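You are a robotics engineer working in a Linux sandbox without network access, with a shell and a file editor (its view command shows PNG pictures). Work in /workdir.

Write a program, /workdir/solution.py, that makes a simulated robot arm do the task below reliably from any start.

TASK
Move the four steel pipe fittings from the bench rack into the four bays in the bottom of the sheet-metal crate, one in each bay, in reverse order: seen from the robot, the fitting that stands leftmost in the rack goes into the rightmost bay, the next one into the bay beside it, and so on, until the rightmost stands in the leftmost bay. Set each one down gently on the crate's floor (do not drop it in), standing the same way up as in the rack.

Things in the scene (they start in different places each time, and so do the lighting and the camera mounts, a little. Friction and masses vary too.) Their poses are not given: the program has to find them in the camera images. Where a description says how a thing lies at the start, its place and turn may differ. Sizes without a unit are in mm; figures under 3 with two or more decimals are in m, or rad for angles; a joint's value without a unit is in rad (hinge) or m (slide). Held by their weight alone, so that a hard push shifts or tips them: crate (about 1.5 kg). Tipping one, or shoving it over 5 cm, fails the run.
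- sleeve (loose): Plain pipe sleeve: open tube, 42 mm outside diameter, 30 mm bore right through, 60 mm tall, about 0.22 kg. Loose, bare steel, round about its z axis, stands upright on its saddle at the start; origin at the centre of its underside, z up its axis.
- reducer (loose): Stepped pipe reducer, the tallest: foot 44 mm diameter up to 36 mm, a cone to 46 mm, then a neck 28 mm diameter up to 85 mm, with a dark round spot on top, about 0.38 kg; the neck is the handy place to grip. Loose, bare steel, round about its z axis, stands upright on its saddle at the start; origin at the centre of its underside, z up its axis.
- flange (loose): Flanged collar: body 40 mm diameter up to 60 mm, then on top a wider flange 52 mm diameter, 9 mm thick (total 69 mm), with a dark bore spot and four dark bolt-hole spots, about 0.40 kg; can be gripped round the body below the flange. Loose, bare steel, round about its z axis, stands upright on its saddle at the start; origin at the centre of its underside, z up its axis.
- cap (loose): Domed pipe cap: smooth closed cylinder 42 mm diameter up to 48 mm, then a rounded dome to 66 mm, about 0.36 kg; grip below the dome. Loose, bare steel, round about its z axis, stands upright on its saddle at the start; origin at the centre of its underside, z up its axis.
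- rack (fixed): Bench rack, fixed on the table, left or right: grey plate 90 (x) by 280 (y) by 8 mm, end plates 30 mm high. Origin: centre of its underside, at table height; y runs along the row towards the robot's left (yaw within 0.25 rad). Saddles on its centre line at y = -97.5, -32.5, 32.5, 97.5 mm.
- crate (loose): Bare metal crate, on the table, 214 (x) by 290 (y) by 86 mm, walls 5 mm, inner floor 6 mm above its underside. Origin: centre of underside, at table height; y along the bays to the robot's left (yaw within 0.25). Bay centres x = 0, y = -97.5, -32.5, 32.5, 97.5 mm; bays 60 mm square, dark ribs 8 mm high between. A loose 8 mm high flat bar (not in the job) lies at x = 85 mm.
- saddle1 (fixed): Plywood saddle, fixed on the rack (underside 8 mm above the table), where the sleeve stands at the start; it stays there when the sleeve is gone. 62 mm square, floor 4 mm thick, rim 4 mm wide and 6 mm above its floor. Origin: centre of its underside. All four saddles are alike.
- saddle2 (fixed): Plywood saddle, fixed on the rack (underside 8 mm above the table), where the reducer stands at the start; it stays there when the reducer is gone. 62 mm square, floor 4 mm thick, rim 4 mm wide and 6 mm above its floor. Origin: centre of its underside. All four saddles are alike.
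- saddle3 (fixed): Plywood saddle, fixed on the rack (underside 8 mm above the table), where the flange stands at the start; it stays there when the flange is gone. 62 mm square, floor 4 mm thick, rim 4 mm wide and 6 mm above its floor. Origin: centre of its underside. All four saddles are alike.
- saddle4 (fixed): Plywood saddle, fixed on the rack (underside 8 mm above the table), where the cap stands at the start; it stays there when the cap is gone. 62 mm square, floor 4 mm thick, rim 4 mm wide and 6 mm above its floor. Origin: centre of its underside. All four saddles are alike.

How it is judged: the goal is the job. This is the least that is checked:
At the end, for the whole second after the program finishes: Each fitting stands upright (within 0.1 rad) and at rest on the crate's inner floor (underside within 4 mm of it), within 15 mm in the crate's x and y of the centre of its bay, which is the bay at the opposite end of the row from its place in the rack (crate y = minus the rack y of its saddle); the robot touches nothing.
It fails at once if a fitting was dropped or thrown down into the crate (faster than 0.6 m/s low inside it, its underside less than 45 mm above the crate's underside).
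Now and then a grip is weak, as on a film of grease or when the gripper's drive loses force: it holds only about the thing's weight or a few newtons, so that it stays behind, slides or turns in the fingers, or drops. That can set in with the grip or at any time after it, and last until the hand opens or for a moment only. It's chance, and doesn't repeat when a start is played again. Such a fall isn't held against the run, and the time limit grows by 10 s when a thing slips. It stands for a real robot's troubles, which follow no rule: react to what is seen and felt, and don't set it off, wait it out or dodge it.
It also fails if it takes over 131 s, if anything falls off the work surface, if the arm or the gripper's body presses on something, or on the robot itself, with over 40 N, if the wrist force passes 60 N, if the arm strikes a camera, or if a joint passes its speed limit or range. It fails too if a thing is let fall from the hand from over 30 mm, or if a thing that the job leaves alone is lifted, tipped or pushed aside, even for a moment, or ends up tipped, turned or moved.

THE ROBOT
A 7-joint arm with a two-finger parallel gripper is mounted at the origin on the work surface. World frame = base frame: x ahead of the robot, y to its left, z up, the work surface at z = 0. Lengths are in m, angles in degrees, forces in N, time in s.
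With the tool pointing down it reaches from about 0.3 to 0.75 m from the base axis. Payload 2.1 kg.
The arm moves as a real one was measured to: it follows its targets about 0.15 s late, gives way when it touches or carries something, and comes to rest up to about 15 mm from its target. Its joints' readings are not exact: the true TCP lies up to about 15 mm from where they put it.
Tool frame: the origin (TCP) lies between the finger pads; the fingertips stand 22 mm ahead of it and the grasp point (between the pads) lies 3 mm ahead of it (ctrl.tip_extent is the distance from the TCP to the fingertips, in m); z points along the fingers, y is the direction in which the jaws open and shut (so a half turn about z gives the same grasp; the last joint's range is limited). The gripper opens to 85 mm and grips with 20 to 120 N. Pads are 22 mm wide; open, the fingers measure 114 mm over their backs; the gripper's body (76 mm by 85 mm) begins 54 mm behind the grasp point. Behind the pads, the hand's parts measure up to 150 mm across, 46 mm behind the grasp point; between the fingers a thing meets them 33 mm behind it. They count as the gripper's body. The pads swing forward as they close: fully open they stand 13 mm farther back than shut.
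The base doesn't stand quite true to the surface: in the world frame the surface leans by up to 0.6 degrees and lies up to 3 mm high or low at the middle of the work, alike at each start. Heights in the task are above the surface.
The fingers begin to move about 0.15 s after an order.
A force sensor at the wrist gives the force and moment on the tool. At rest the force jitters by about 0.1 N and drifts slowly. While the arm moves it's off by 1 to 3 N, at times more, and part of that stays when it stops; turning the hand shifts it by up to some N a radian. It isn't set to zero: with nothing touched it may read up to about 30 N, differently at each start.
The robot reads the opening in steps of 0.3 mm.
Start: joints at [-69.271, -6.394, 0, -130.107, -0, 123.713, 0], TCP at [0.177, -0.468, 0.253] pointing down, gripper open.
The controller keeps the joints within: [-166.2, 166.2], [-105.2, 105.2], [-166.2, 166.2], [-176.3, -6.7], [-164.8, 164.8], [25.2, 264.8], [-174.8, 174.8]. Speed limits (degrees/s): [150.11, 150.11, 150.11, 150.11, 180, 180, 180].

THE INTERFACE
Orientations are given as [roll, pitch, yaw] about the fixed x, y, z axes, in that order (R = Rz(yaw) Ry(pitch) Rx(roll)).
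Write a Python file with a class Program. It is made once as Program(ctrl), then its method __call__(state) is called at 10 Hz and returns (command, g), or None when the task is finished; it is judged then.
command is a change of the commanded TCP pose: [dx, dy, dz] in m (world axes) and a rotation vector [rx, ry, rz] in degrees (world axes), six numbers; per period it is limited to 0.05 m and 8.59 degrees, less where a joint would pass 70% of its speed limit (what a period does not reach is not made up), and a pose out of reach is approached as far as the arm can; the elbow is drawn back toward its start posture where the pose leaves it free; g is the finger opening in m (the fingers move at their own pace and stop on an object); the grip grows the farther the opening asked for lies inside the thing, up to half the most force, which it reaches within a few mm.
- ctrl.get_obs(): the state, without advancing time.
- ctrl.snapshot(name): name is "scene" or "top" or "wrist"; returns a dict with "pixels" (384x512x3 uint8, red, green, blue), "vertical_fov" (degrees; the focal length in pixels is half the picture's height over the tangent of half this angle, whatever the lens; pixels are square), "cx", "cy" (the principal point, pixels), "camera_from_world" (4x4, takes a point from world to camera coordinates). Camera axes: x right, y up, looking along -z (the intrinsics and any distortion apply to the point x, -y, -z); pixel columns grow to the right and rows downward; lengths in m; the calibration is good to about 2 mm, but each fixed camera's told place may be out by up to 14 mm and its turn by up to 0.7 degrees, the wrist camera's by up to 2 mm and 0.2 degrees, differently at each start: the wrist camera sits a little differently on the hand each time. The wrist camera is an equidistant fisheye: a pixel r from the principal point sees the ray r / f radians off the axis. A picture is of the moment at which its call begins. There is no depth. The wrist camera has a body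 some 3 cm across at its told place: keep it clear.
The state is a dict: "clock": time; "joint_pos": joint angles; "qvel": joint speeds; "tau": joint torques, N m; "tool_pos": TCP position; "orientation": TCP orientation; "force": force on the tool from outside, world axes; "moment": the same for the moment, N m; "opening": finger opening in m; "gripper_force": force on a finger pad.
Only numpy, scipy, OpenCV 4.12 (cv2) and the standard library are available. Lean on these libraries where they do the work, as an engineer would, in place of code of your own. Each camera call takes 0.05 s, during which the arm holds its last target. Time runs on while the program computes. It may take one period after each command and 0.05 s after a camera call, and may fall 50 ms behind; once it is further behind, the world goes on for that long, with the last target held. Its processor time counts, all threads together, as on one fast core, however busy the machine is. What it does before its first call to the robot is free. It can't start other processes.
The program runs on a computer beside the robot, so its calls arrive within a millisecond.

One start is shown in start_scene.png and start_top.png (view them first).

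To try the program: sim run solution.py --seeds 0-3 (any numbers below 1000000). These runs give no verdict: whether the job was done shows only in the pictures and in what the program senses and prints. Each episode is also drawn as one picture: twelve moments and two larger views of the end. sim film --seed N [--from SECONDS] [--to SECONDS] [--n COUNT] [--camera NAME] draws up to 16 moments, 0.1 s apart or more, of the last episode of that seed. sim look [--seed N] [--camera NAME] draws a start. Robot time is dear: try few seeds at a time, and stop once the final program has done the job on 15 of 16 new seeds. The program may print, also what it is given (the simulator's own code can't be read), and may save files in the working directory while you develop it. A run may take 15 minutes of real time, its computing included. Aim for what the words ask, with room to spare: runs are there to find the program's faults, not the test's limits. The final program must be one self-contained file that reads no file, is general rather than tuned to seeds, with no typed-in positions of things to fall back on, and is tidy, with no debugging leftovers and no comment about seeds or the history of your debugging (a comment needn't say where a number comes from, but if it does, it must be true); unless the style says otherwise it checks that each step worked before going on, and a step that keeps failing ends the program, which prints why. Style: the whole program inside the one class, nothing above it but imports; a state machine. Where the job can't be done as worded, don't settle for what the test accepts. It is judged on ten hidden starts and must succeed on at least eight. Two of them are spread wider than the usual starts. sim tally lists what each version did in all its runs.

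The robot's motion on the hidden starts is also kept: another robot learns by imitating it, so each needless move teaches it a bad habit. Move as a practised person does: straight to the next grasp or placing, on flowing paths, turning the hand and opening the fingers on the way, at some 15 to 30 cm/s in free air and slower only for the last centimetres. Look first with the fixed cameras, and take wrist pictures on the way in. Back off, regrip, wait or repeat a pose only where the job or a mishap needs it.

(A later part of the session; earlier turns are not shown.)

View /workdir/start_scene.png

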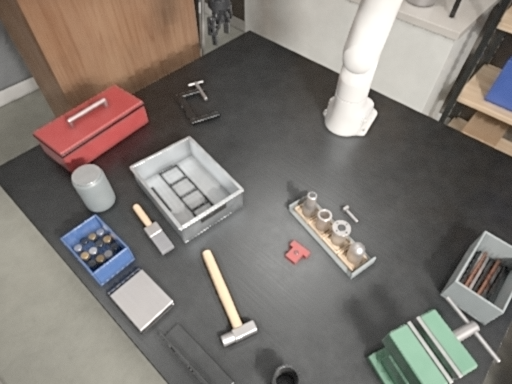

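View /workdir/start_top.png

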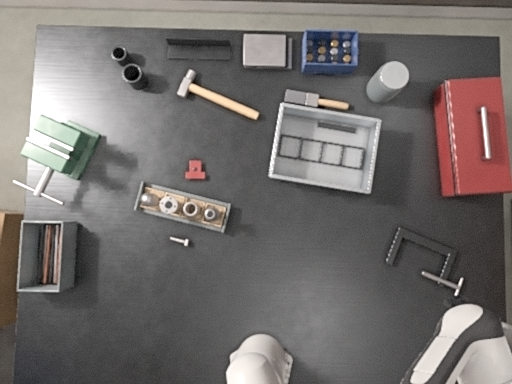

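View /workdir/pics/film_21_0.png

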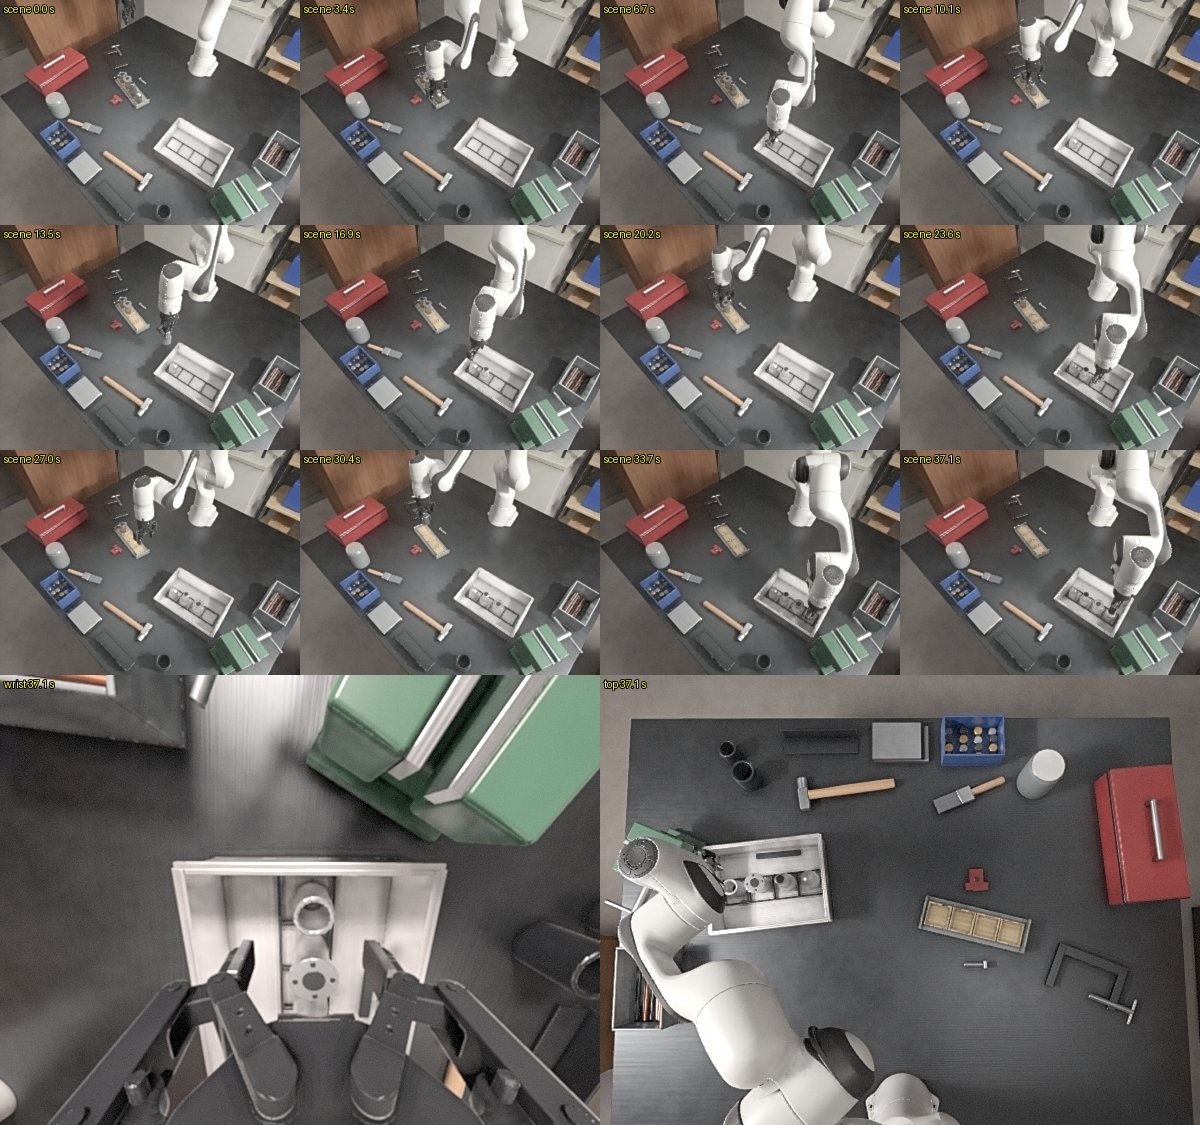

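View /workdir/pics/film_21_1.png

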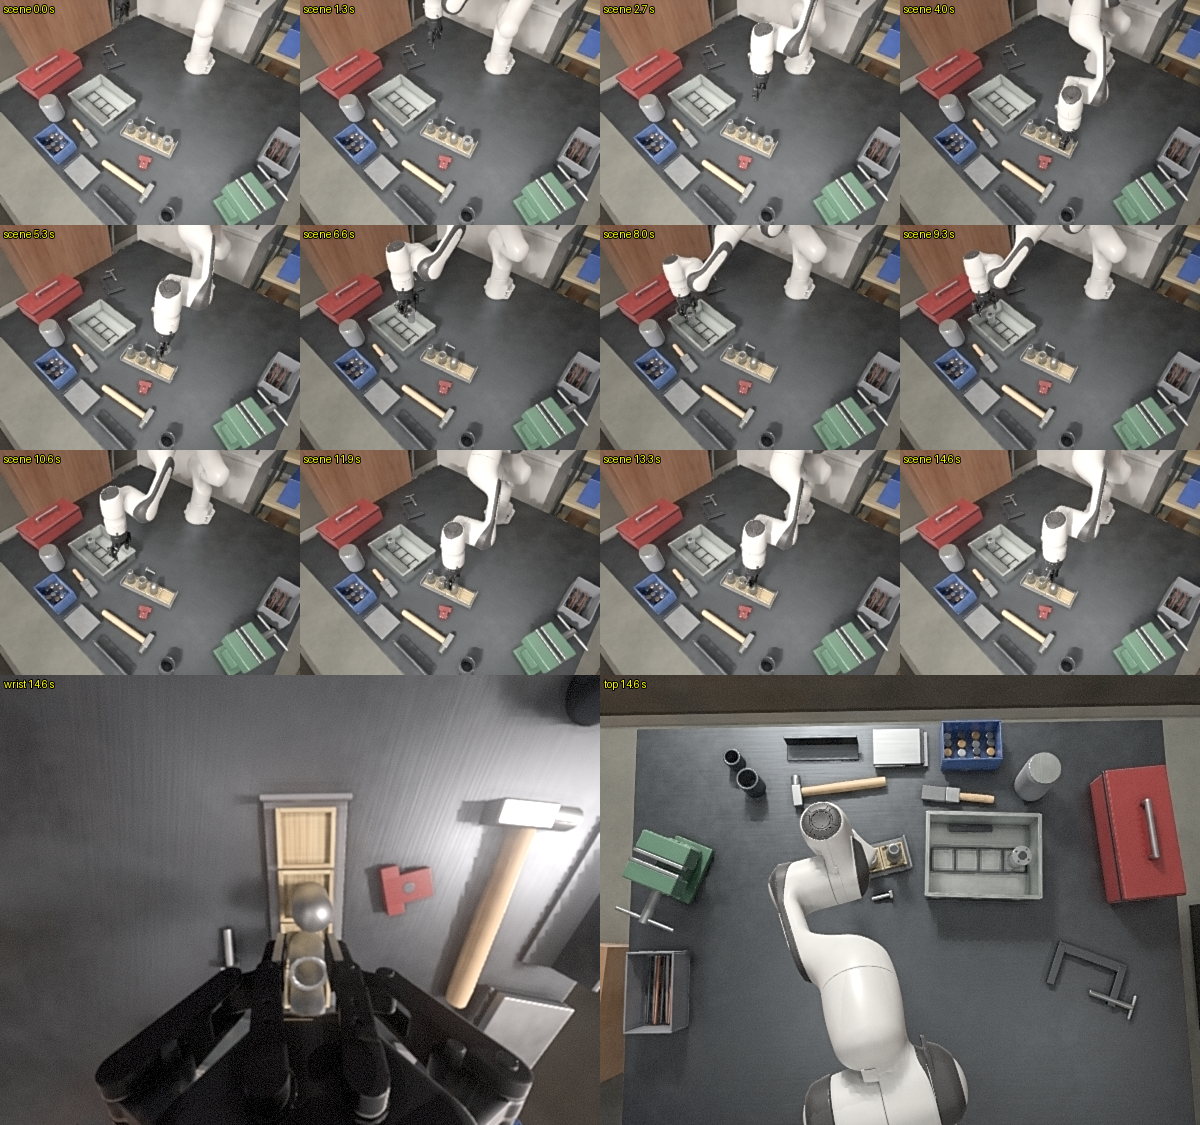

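```bash
cd /workdir; cat > kin.py <<'E'
import numpy as np,pickle,glob
from scipy.spatial.transform import Rotation as R
DH=[(0,.333,0),(0,0,-90),(0,.316,90),(.0825,0,90),(-.0825,.384,-90),(0,0,90),(.088,0,90)]
def fk(q,L=0.0,yo=0.0):
    T=np.eye(4);Z=[];O=[]
    for (a,d,al),t in zip(DH,q):
        ca,sa,c,s=np.cos(np.radians(al)),np.sin(np.radians(al)),np.cos(t),np.sin(t)
        T=T@np.array([[c,-s,0,a],[s*ca,c*ca,-sa,-d*sa],[s*sa,c*sa,ca,d*ca],[0,0,0,1]]);Z.append(T[:3,2]);O.append(T[:3,3])
    p=T[:3,3]+T[:3,2]*L;Z=np.array(Z)
    return p,T[:3,:3],np.vstack([np.cross(Z,p-np.array(O)).T,Z.T])
if __name__=='__main__':
    log=pickle.load(open('data/p1_5482.pkl','rb'))[0]
    for st,*_ in log[::30]:
        p,M,J=fk(np.radians(st['joint_pos']));print(np.round((st['tool_pos']-p)@M,4),np.round((R.from_matrix(M).inv()*R.from_euler('xyz',st['orientation'],degrees=True)).as_rotvec(degrees=True),2),np.round(st['joint_pos'],1))
E
python3 kin.py
```

```text
[ 0.     -0.      0.2584] [ 0. -0. -0.] [ -69.3   -6.1    0.  -130.1   -0.   123.7    0. ]
[-0.     -0.      0.2584] [ 0. -0.  0.] [-4.920e+01 -1.000e-01  1.430e+01 -1.307e+02  5.000e-01  1.299e+02
  6.570e+01]
[-0.     -0.      0.2584] [ 0. -0.  0.] [ -39.1    8.     5.8 -131.    -0.6  137.8   70.1]
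[-0.     -0.      0.2584] [ 0. -0.  0.] [ -19.     2.     7.5 -135.9   -0.6  138.5   92. ]
[-0.      0.      0.2584] [-0. -0.  0.] [   7.7   16.    13.4 -115.    -4.1  132.   108.5]
[-0.      0.      0.2584] [-0. -0.  0.] [ 32.4  33.8   7.1 -87.   -4.5 121.4 123.3]
[-0.      0.      0.2584] [-0. -0.  0.] [ 31.8  32.9   2.1 -96.5  -2.6 127.8 119.6]
[-0.      0.      0.2584] [-0. -0.  0.] [ 32.4  28.4   1.3 -95.6  -2.  124.7 119.2]
```

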